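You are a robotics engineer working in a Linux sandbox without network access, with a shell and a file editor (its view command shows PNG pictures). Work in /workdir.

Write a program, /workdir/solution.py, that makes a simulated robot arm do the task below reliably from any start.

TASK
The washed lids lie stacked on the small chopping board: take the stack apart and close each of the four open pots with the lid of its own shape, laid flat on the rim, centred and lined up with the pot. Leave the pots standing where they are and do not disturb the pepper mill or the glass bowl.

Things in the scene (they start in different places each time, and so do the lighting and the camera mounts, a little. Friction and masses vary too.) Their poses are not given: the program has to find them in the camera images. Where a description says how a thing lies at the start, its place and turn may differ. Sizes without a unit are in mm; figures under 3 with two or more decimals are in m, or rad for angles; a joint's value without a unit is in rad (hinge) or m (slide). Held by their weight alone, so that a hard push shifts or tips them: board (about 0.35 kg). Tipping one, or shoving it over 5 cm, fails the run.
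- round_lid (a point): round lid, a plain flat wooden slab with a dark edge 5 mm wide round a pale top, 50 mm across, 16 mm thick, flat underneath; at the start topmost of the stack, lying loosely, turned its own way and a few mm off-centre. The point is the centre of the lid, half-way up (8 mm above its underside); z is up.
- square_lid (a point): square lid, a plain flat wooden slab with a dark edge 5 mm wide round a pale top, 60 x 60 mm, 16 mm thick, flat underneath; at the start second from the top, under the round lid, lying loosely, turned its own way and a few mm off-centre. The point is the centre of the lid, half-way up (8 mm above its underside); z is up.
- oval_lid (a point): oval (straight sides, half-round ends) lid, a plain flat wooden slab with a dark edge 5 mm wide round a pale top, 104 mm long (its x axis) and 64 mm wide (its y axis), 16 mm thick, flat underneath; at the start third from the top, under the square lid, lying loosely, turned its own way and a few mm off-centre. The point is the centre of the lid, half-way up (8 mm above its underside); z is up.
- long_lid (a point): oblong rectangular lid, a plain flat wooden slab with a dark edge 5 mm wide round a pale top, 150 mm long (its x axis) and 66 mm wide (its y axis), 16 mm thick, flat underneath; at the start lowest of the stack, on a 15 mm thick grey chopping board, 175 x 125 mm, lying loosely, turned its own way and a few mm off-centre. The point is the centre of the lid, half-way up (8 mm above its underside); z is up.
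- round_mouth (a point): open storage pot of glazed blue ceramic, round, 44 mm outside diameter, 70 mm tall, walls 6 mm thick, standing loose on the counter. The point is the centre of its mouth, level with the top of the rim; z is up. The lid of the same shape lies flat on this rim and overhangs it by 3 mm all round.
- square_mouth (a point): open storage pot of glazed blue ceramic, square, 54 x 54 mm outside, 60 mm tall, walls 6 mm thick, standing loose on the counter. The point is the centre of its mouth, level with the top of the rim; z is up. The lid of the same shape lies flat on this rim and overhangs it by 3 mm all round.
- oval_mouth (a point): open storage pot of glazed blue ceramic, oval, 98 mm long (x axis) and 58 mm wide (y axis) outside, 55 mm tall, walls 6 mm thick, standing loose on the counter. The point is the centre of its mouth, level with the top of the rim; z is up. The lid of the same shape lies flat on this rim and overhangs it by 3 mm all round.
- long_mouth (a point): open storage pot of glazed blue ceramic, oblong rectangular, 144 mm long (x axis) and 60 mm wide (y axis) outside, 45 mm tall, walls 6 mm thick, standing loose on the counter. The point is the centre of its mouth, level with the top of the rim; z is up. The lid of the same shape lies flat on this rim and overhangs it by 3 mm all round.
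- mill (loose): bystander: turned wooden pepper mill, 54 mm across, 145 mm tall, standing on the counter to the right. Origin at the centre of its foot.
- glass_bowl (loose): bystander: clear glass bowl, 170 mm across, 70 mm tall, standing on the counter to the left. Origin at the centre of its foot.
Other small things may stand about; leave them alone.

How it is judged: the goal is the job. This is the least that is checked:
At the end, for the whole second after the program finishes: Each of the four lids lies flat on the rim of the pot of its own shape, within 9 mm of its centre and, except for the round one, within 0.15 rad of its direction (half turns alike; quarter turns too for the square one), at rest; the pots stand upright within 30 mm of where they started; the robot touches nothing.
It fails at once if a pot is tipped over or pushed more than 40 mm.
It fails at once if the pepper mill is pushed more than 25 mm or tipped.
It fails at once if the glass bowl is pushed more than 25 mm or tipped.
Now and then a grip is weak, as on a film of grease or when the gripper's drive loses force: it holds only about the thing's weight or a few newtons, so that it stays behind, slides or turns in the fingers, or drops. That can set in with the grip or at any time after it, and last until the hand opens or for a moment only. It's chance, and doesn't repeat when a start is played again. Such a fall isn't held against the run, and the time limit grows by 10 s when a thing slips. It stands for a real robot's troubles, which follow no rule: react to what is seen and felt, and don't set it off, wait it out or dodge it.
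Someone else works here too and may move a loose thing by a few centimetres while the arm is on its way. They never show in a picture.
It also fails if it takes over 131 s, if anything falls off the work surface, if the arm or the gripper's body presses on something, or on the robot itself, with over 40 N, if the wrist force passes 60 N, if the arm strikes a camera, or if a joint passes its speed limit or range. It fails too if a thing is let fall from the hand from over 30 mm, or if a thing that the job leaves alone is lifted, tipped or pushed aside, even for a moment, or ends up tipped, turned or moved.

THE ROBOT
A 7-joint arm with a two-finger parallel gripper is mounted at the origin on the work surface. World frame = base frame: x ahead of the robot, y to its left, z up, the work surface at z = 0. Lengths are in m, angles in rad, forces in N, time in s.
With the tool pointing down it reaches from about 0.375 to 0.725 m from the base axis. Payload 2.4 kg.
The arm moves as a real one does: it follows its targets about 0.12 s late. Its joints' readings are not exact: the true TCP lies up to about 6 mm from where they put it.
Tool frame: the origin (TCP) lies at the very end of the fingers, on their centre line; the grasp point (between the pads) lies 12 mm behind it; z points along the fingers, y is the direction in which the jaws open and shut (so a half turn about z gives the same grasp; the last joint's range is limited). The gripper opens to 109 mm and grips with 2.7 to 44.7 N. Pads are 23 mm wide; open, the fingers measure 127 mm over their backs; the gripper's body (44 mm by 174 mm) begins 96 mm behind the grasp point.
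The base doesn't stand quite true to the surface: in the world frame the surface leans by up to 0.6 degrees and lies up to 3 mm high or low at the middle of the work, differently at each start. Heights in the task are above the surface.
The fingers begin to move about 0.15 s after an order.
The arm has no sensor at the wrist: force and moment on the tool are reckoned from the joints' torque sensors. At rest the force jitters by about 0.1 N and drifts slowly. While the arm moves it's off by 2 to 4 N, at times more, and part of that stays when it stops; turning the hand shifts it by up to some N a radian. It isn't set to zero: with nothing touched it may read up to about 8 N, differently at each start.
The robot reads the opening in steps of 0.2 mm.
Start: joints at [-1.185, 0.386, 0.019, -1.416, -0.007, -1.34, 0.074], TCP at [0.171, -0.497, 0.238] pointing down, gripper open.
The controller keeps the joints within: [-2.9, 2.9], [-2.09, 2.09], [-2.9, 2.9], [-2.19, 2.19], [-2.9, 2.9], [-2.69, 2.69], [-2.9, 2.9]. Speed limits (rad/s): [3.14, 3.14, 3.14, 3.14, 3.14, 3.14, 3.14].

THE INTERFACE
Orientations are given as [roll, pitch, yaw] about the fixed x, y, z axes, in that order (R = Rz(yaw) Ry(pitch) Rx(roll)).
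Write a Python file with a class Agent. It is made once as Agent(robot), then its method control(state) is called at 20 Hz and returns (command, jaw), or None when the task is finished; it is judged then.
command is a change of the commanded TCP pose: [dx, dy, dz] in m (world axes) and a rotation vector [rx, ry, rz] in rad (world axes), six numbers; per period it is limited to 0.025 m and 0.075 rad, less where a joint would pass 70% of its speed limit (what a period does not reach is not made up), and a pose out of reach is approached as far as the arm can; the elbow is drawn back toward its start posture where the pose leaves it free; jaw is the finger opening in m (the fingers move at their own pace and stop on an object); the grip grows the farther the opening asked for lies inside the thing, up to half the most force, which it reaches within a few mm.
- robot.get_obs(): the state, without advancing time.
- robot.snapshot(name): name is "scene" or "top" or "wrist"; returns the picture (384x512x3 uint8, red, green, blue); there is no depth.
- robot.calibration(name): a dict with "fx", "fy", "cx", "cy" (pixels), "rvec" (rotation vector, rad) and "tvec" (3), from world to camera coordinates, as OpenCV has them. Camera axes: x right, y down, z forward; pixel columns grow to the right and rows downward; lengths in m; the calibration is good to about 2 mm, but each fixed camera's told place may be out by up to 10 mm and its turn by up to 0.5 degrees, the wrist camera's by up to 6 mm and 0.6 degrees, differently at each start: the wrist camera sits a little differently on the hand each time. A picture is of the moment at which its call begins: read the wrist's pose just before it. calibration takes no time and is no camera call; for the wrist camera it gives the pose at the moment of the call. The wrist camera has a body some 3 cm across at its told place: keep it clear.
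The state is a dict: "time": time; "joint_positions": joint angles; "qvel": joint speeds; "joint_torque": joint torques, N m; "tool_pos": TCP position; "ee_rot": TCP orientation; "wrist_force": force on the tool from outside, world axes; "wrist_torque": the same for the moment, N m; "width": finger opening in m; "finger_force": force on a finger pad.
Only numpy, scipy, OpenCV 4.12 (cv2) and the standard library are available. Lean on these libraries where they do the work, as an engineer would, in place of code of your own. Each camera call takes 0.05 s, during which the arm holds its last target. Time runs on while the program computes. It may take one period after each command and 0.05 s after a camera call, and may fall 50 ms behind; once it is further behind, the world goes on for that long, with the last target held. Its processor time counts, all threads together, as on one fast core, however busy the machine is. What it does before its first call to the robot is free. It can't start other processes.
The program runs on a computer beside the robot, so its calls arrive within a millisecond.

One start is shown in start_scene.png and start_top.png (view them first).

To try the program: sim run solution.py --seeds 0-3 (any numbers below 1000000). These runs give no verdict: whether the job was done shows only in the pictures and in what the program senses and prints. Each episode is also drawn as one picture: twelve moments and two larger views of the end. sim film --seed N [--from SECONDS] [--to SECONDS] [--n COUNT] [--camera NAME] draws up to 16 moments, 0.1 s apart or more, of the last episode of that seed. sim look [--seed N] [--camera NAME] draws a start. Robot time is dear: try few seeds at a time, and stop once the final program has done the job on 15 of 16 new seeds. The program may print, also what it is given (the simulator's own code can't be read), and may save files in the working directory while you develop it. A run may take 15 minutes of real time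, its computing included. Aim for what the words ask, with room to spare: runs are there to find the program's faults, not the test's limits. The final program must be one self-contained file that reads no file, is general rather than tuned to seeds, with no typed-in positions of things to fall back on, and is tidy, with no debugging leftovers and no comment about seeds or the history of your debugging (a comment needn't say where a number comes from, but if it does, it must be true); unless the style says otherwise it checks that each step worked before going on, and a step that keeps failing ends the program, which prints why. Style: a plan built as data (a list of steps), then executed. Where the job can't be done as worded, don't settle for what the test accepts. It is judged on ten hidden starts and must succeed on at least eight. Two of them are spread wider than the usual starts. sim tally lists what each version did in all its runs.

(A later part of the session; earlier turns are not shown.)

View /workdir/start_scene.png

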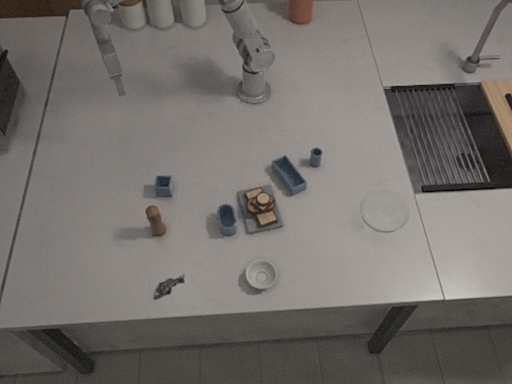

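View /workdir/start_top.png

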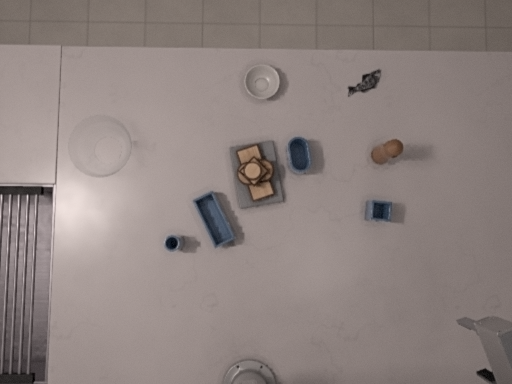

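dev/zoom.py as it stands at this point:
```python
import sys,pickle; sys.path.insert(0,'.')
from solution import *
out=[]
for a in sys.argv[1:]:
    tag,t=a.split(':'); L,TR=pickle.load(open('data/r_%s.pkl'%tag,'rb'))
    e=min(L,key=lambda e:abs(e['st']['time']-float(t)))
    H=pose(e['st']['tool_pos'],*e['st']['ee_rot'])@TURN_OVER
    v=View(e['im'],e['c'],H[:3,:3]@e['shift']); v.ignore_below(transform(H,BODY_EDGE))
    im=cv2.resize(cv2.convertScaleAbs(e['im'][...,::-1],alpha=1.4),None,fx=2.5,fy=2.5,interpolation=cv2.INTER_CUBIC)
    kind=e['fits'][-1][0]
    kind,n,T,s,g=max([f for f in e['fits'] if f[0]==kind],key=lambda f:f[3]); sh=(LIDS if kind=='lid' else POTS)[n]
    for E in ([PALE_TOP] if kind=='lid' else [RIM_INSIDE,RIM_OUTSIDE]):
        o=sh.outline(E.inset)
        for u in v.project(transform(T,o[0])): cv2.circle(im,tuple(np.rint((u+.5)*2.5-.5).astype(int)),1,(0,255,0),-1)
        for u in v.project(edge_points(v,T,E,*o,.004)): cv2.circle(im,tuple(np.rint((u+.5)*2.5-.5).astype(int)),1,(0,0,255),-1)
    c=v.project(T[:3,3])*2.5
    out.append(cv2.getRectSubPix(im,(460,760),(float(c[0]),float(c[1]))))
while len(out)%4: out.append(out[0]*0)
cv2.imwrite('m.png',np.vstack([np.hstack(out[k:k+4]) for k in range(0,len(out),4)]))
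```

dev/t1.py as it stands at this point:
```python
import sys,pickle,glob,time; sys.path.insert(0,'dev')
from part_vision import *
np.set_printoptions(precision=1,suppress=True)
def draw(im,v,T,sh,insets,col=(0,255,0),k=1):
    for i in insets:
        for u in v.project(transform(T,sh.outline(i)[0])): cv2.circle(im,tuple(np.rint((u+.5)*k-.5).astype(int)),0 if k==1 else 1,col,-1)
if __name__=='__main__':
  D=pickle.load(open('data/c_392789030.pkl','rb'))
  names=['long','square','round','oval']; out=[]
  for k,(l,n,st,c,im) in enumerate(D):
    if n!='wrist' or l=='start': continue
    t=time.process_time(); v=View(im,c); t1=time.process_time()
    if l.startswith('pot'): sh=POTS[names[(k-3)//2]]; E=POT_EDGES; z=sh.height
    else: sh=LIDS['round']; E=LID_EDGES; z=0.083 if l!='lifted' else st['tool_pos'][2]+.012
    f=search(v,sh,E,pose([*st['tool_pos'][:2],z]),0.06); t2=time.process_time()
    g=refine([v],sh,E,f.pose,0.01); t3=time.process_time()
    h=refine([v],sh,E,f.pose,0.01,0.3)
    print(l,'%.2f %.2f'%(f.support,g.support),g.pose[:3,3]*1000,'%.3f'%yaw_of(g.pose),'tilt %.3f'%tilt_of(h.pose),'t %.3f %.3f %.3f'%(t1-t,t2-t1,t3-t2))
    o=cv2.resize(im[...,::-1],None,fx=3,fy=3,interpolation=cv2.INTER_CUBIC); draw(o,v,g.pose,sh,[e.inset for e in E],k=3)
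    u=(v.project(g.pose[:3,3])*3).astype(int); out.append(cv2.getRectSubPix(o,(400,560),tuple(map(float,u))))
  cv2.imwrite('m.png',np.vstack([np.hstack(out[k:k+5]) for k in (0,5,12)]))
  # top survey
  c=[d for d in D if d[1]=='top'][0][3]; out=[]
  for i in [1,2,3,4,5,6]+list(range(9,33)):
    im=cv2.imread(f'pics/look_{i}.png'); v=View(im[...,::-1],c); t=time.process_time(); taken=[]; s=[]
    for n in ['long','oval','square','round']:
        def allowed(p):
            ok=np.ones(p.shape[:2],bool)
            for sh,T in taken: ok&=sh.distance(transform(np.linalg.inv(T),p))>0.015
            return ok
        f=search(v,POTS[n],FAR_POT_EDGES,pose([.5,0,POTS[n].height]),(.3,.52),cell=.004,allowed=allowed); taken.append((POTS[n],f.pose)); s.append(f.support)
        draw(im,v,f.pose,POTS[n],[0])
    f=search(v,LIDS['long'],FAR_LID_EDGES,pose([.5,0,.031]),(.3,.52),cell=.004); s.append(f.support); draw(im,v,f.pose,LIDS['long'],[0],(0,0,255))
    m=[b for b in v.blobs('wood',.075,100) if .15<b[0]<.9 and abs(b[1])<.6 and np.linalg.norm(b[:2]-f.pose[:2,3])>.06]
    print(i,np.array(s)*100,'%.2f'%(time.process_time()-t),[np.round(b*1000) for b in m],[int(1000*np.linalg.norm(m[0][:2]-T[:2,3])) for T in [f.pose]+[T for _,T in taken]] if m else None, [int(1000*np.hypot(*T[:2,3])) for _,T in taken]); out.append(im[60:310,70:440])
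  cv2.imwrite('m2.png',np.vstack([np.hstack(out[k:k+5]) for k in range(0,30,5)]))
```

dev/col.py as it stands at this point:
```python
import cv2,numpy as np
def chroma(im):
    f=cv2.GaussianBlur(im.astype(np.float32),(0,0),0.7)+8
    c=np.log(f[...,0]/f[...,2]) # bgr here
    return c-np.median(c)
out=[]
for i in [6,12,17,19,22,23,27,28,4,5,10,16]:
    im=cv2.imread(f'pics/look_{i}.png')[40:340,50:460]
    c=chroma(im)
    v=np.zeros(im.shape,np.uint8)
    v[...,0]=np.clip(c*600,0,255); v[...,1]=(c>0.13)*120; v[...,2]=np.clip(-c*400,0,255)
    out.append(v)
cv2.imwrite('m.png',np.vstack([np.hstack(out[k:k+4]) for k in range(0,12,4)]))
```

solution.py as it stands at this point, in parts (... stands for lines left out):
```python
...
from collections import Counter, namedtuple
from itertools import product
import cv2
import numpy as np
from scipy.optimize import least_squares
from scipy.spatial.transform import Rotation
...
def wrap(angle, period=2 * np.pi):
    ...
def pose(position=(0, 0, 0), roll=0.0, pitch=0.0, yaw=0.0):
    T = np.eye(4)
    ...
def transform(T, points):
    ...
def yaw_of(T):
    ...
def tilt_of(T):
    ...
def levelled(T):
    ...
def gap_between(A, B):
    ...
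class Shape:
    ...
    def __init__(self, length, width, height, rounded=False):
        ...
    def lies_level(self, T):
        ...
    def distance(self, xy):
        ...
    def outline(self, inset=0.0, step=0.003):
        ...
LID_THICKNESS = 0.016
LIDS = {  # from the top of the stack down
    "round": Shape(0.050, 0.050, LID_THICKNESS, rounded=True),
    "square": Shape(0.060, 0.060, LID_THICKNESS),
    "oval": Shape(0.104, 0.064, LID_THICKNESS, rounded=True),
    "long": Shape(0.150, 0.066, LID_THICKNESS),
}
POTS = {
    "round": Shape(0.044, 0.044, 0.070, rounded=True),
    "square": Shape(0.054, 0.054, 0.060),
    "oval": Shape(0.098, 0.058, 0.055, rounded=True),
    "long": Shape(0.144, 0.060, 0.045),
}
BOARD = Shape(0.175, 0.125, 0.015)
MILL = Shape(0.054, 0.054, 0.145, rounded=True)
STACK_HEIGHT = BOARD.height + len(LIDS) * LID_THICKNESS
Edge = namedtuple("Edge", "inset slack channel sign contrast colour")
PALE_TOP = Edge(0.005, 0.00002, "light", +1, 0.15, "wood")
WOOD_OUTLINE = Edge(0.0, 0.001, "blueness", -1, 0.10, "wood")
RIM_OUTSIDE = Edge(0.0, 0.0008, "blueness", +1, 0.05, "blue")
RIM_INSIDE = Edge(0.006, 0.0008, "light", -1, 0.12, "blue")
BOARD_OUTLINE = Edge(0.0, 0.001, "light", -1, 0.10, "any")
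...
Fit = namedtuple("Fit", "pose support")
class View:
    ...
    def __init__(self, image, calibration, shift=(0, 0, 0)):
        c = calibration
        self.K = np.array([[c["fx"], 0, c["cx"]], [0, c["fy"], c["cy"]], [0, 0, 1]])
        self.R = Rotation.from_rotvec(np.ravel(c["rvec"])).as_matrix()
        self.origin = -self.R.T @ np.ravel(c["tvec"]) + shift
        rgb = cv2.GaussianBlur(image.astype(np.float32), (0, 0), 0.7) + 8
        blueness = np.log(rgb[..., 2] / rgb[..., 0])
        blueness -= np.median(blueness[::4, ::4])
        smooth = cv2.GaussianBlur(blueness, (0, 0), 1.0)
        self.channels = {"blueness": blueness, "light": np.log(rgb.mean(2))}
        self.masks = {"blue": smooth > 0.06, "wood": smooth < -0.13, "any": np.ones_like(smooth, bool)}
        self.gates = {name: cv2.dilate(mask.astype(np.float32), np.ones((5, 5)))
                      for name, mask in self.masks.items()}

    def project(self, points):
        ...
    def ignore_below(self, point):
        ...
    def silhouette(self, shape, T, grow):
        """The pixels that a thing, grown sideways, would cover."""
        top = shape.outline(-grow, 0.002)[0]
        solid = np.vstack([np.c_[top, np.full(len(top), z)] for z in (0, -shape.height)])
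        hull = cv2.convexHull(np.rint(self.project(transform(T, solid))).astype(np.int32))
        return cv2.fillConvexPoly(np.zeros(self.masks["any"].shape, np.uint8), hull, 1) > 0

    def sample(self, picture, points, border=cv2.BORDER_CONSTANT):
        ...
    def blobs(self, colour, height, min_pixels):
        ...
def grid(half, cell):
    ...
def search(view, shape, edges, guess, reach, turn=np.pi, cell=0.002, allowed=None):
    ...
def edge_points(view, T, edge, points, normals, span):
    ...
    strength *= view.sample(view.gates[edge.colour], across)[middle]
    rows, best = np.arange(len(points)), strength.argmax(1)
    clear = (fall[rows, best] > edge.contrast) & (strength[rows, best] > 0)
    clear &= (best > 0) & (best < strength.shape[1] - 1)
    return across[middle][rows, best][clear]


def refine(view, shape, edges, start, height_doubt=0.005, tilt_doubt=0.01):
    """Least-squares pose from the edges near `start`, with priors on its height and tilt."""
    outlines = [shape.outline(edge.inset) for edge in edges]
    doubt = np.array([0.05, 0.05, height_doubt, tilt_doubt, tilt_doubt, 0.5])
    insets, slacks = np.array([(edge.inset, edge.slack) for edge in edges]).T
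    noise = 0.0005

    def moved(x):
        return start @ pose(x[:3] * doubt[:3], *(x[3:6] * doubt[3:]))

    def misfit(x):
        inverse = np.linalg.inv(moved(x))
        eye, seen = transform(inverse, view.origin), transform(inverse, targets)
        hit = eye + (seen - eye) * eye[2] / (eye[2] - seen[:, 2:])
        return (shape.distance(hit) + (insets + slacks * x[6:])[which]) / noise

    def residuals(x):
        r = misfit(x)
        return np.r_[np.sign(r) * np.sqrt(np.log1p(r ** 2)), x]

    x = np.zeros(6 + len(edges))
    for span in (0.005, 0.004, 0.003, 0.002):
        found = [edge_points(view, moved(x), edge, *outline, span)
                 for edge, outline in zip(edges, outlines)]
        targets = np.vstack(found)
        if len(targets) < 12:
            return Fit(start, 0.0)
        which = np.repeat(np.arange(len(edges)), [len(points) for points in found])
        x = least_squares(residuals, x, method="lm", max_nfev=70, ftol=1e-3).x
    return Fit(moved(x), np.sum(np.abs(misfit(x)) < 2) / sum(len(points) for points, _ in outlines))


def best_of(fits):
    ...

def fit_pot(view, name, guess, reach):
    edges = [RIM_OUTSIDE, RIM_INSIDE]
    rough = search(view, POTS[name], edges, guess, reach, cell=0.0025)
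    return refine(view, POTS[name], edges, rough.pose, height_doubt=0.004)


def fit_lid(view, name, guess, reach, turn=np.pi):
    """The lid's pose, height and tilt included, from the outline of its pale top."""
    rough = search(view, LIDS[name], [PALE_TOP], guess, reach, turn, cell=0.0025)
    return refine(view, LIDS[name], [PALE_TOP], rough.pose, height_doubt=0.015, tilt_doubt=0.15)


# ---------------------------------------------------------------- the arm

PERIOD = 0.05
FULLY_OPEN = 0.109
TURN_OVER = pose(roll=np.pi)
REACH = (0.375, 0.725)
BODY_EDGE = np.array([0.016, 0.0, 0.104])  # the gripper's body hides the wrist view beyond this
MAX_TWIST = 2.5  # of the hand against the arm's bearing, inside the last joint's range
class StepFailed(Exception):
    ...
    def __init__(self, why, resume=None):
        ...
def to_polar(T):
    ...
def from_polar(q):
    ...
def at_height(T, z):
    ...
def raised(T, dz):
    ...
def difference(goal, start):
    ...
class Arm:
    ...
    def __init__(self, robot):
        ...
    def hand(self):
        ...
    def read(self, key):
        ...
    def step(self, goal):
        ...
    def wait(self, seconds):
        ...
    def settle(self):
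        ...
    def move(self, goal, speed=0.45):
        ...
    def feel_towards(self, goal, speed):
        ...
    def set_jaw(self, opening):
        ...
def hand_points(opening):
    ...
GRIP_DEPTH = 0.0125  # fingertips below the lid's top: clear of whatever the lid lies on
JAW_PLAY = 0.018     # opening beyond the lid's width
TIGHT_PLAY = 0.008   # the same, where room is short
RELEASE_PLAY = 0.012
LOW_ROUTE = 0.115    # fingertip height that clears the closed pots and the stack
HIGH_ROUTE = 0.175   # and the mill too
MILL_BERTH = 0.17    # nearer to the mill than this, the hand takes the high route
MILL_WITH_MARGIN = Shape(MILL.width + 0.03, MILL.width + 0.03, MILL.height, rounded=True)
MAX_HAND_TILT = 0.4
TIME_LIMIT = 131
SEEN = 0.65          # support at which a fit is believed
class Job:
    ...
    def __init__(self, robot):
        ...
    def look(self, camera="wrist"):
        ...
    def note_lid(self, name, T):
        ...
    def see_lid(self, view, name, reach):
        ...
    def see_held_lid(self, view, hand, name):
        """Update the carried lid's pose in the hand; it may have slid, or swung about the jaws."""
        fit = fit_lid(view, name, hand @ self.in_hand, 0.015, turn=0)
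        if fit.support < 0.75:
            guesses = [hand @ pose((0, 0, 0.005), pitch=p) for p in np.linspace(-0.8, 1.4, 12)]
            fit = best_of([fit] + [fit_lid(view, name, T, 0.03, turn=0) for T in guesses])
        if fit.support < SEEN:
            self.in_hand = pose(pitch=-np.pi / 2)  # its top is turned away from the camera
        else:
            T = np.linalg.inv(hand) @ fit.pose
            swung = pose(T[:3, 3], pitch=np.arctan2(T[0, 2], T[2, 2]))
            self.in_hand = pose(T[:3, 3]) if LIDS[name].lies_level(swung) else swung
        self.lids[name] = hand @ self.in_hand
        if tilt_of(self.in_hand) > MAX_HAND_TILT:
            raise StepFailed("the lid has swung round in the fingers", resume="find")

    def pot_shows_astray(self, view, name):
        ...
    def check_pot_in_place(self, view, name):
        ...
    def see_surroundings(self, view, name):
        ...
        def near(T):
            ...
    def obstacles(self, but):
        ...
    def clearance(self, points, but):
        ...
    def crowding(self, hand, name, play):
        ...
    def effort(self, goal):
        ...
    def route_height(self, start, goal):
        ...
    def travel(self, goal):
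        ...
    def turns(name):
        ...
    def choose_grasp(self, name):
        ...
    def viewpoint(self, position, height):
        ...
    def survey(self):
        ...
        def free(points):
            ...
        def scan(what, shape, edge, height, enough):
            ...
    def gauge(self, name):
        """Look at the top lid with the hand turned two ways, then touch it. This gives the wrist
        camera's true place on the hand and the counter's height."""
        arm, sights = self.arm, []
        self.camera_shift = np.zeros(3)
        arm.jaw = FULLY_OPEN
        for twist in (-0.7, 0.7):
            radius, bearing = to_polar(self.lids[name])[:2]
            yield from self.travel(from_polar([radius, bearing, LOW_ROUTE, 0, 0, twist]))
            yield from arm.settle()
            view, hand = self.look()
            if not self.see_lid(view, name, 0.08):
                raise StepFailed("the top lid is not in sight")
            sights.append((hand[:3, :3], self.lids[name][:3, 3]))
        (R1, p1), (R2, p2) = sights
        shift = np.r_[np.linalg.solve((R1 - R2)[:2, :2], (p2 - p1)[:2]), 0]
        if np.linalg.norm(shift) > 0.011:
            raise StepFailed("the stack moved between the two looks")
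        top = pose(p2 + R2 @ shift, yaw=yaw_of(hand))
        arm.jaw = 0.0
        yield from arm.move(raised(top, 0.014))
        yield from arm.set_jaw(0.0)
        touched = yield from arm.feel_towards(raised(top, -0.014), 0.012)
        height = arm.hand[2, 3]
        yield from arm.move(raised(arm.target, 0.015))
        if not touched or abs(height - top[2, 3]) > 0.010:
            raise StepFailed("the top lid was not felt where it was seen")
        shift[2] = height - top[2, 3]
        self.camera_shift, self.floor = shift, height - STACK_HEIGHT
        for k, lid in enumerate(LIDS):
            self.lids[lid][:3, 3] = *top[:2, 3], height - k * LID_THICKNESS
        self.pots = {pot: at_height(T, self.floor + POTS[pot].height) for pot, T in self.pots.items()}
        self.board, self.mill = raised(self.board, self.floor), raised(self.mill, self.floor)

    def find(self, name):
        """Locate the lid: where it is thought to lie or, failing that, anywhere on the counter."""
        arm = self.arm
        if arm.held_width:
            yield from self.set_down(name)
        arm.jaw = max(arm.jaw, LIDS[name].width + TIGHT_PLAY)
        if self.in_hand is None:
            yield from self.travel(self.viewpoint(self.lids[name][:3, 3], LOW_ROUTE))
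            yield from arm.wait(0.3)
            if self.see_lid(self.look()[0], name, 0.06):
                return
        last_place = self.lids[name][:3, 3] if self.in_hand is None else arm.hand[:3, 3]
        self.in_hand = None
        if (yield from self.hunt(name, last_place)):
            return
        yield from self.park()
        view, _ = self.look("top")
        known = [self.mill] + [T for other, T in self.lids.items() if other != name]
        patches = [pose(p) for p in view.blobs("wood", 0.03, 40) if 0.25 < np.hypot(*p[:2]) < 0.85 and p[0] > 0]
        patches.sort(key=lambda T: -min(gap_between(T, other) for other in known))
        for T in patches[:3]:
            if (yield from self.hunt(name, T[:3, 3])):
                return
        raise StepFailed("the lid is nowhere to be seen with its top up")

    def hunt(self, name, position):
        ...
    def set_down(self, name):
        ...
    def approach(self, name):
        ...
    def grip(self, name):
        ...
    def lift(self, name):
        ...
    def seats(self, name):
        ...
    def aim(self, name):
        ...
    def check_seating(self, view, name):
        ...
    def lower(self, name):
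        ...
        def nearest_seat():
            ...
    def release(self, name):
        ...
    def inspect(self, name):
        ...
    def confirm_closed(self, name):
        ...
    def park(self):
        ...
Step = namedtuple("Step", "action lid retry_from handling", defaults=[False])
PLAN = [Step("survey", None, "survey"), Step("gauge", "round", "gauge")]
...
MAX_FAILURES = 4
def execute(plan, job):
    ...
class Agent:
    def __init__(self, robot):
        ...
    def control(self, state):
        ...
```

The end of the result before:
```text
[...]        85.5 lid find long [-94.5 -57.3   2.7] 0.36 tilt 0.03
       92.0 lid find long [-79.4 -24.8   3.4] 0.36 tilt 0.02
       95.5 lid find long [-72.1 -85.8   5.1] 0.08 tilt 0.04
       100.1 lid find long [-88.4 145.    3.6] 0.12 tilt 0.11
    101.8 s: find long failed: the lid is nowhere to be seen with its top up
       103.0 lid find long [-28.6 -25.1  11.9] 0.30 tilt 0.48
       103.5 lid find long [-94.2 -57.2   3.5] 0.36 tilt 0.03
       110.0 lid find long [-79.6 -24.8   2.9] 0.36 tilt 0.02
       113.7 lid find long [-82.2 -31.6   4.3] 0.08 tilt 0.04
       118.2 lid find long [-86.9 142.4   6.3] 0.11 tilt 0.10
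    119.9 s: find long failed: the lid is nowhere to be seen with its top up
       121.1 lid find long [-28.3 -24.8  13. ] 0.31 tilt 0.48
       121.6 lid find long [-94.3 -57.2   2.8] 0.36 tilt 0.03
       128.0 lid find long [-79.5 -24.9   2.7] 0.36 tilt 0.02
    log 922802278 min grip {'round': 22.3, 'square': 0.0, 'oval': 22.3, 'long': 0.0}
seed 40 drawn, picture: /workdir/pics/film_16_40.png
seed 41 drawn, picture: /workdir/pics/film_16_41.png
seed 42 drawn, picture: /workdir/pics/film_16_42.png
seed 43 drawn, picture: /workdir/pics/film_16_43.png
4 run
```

```bash
cd /workdir; python3 dev/an.py 922802278 28 75 >/dev/null; cp m.png m2.png; python3 dev/zoom.py 922802278:63.6 922802278:67.3 930523413:68.8 922802278:34.7
```

View /workdir/m2.png

View /workdir/m.png

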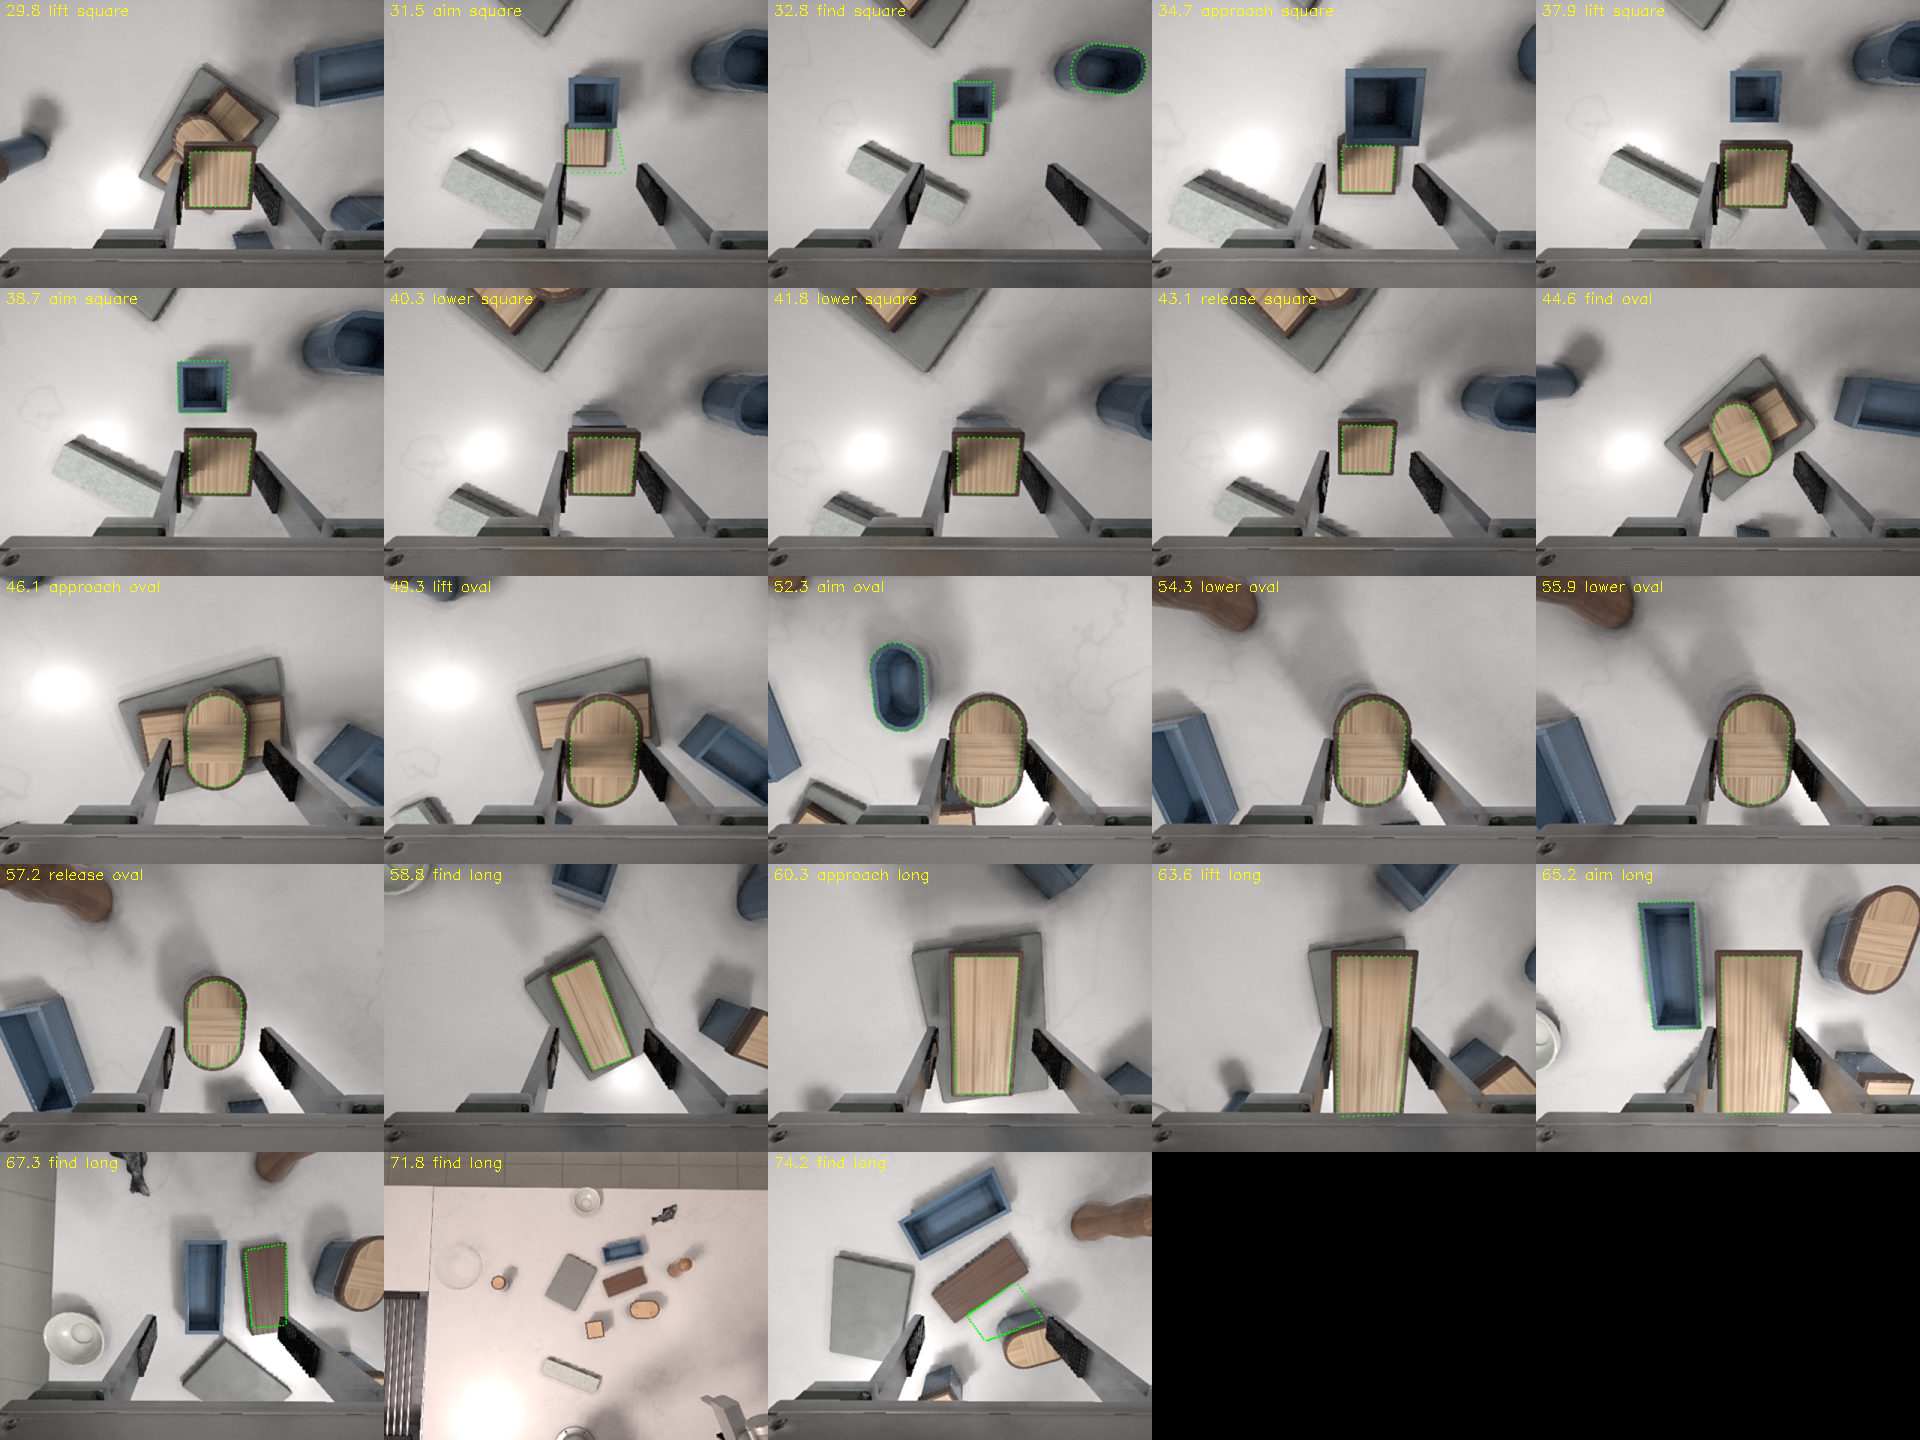

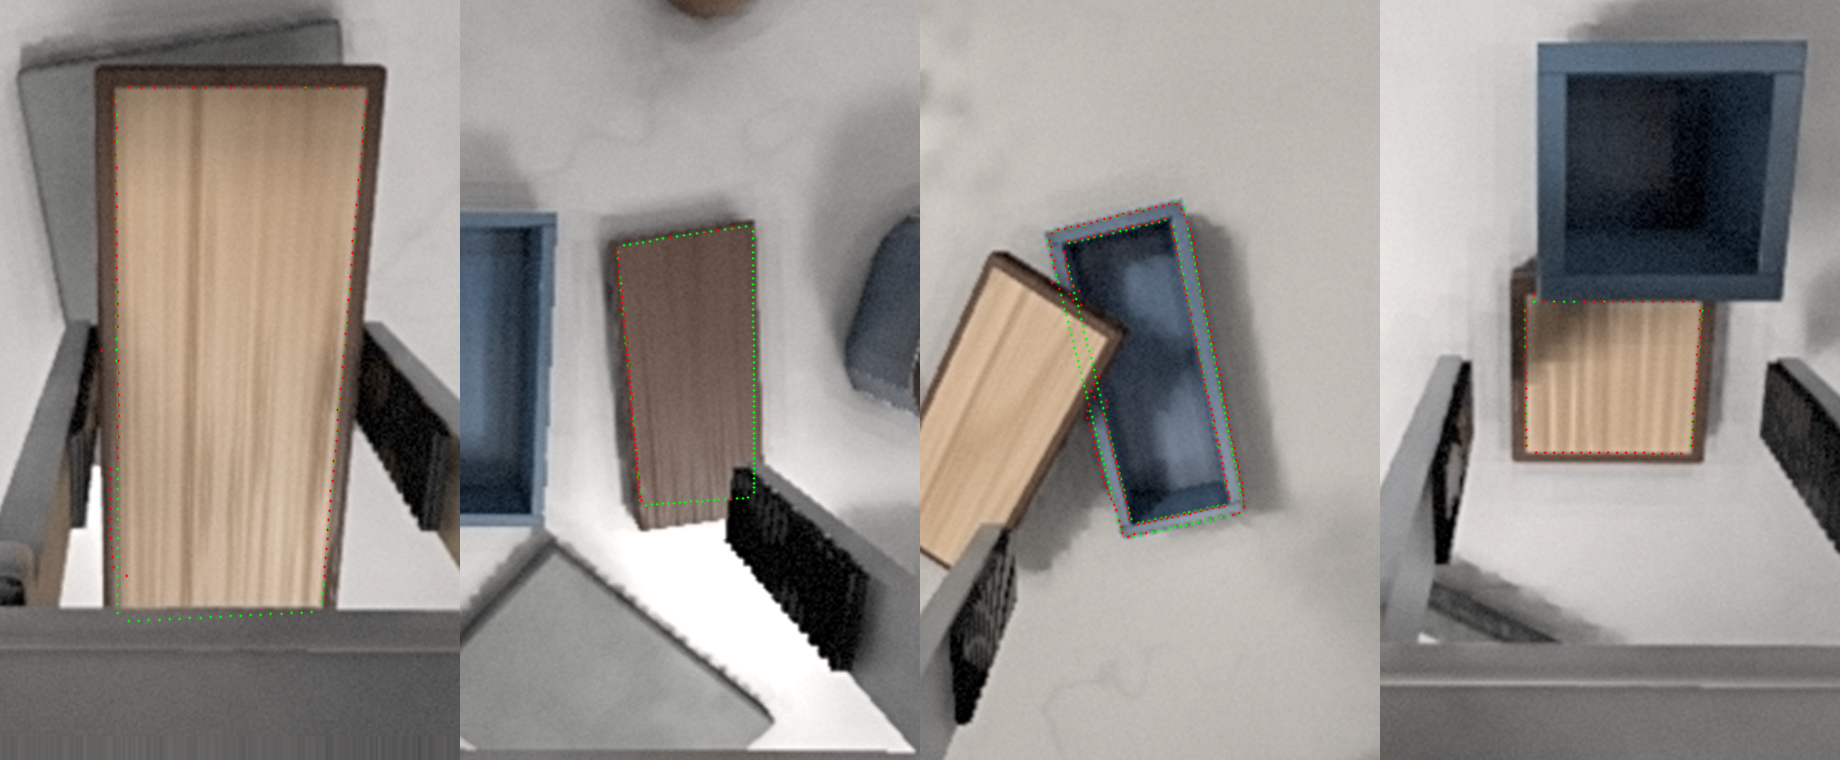

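```bash
cd /workdir; python3 - <<'E'
s=open('solution.py').read()
def rep(a,b,n=1):
    global s
    assert s.count(a)==n,(a,s.count(a)); s=s.replace(a,b)
rep('''        self.gates = {name: cv2.dilate(mask.astype(np.float32), np.ones((5, 5)))
                      for name, mask in self.masks.items()}
''','''        blue, woody = (cv2.dilate(mask.astype(np.float32), np.ones((5, 5)))
                       for mask in (self.masks["blue"], smooth < -0.07))
        self.gates = {"blue": blue, "wood": woody * (1 - blue), "any": np.ones_like(blue)}
''')
rep(''', "wood": smooth < -0.13, "any": np.ones_like(smooth, bool)}''',''', "wood": smooth < -0.13}''')
rep('np.zeros(self.masks["any"].shape, np.uint8)','np.zeros(self.gates["any"].shape, np.uint8)')
rep("height_doubt=0.005, tilt_doubt=0.01):","height_doubt, roll_doubt=0.01, pitch_doubt=0.01):")
rep("height_doubt, tilt_doubt, tilt_doubt, 0.5]","height_doubt, roll_doubt, pitch_doubt, 0.5]")
rep('''def fit_lid(view, name, guess, reach, turn=np.pi):
    """The lid's pose, height and tilt included, from the outline of its pale top."""
    rough = search(view, LIDS[name], [PALE_TOP], guess, reach, turn, cell=0.0025)
    return refine(view, LIDS[name], [PALE_TOP], rough.pose, height_doubt=0.015, tilt_doubt=0.15)
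''','''def fit_lid(view, name, guess, reach, held=False):
    """The lid's pose from the outline of its pale top. Between the jaws it can't turn or roll."""
    rough = search(view, LIDS[name], [PALE_TOP], guess, reach, 0.0 if held else np.pi, cell=0.0025)
    return refine(view, LIDS[name], [PALE_TOP], rough.pose, height_doubt=0.015,
                  roll_doubt=0.005 if held else 0.15, pitch_doubt=0.15)
''')
rep("turn=0)","held=True)",2)
rep('''        if fit.support < SEEN:
            self.in_hand =''','''        if fit.support < 0.5:
            self.in_hand =''')
rep('''                raise StepFailed("the top lid is not in sight")
''','''                yield from self.hunt(name, self.lids[name][:3, 3])
                raise StepFailed("the top lid is not where it was expected")
''')
rep('''        self.camera_shift, self.floor = shift, height - STACK_HEIGHT
        for k, lid in enumerate(LIDS):
            self.lids[lid][:3, 3] = *top[:2, 3], height - k * LID_THICKNESS
''','''        self.camera_shift, self.floor = shift, height - STACK_HEIGHT
        if self.floor < -0.010:  # the lid has been shoved down to a lower level of the stack
            self.floor = wrap(self.floor, LID_THICKNESS)
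        for k, lid in enumerate(LIDS):
            self.lids[lid][:3, 3] = *top[:2, 3], self.floor + STACK_HEIGHT - k * LID_THICKNESS
''')
a=s.index("        patches = [pose(p)"); b=s.index("            if (yield from self.hunt(name, T[:3, 3])):")
s=s[:a]+'''        patches = [pose(p) for p in view.blobs("wood", 0.03, 40) if 0.25 < np.hypot(*p[:2]) < 0.85 and p[0] > 0]
        for T in [T for T in patches if min(gap_between(T, other) for other in known) > 0.04][:2]:
'''+s[b:]
rep("Locate the lid: where it is thought to lie or, failing that, anywhere on the counter.","Locate the lid: where it should lie, else round where it was lost, else by the top camera.")
open('solution.py','w').write(s)
E
cat > dev/t3.py <<'E'
import sys,pickle,glob; sys.path.insert(0,'.')
from solution import *
from collections import defaultdict
S=defaultdict(list)
for f in sorted(glob.glob('data/r_*')):
    L,TR=pickle.load(open(f,'rb'))
    for e in L:
        if e['cam']!='wrist' or not e['fits']: continue
        H=pose(e['st']['tool_pos'],*e['st']['ee_rot'])@TURN_OVER
        v=View(e['im'],e['c'],H[:3,:3]@e['shift']); v.ignore_below(transform(H,BODY_EDGE))
        kind,n,T,s,g=e['fits'][0]
        if s<.6: continue
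        held=e['step'][0] in('lift','aim','lower')
        r=fit_lid(v,n,g,.015 if held else .15 if e['step'][0]=='find' else .06,held)
        S[n,held].append((r.support,tilt_of(r.pose)))
        if r.support<.8 or not LIDS[n].lies_level(r.pose): print(f,'%.1f'%e['st']['time'],e['step'],'%.2f->%.2f tilt %.3f'%(s,r.support,tilt_of(r.pose)))
for k,v in S.items(): v=np.array(v); print(k,len(v),v[:,0].min().round(2),np.percentile(v[:,1],[50,95]).round(3))
# survey on the stored start pictures
c=pickle.load(open('data/c_392789030.pkl','rb'))[2][3]
class Rb:
    def get_obs(s): return dict(tool_pos=[.17,-.5,.24],ee_rot=[3.14,0,-1.2],width=.1)
    def calibration(s,n): return c
    def snapshot(s,n): return im
out=[]
for i in [1,2,3,4,5,6]+list(range(9,33)):
    b=cv2.imread(f'pics/look_{i}.png'); im=b[...,::-1].copy(); j=Job(Rb()); list(j.survey()); v=View(im,c)
    for sh,T in j.obstacles('x')[1:]:
        if sh in (LIDS['oval'],LIDS['square']): continue
        for z in ([0,-.15] if sh is MILL_WITH_MARGIN else [0]):
          for u in v.project(transform(raised(T,z),(MILL if sh is MILL_WITH_MARGIN else sh).outline()[0])): cv2.circle(b,tuple(np.rint(u).astype(int)),0,(0,255,0),-1)
    out.append(b[60:310,90:460])
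cv2.imwrite('m2.png',np.vstack([np.hstack(out[k:k+5]) for k in range(0,30,5)]))
E
OMP_NUM_THREADS=1 python3 dev/t3.py
```

View /workdir/m2.png

```text
data/r_895830189.pkl 55.5 ('lift', 'long') 0.67->0.80 tilt 0.009
data/r_895830189.pkl 57.7 ('aim', 'long') 0.67->0.79 tilt 0.011
data/r_895830189.pkl 59.9 ('lower', 'long') 0.67->0.78 tilt 0.009
data/r_895830189.pkl 61.5 ('lower', 'long') 0.67->0.78 tilt 0.001
data/r_895830189.pkl 68.2 ('lift', 'long') 0.67->0.78 tilt 0.003
data/r_895830189.pkl 69.6 ('aim', 'long') 0.67->0.79 tilt 0.002
data/r_895830189.pkl 71.9 ('lower', 'long') 0.67->0.80 tilt 0.008
data/r_895830189.pkl 73.5 ('lower', 'long') 0.67->0.80 tilt 0.008
data/r_904973972.pkl 54.8 ('lift', 'long') 0.83->0.80 tilt 0.022
data/r_904973972.pkl 60.1 ('lower', 'long') 0.93->0.79 tilt 0.020
data/r_922802278.pkl 34.7 ('approach', 'square') 0.96->0.90 tilt 0.139
data/r_922802278.pkl 63.6 ('lift', 'long') 0.70->0.71 tilt 0.004
data/r_930523413.pkl 68.8 ('find', 'long') 0.90->0.91 tilt 0.235
data/r_930523413.pkl 71.0 ('approach', 'long') 1.00->1.00 tilt 0.253
('round', False) 72 1.0 [0.012 0.028]
('round', True) 57 1.0 [0.007 0.021]
('square', False) 45 0.9 [0.013 0.028]
('square', True) 57 0.9 [0.005 0.025]
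('oval', False) 49 0.95 [0.015 0.032]
('oval', True) 54 0.91 [0.007 0.02 ]
('long', False) 48 0.91 [0.01  0.029]
('long', True) 58 0.71 [0.005 0.019]
```

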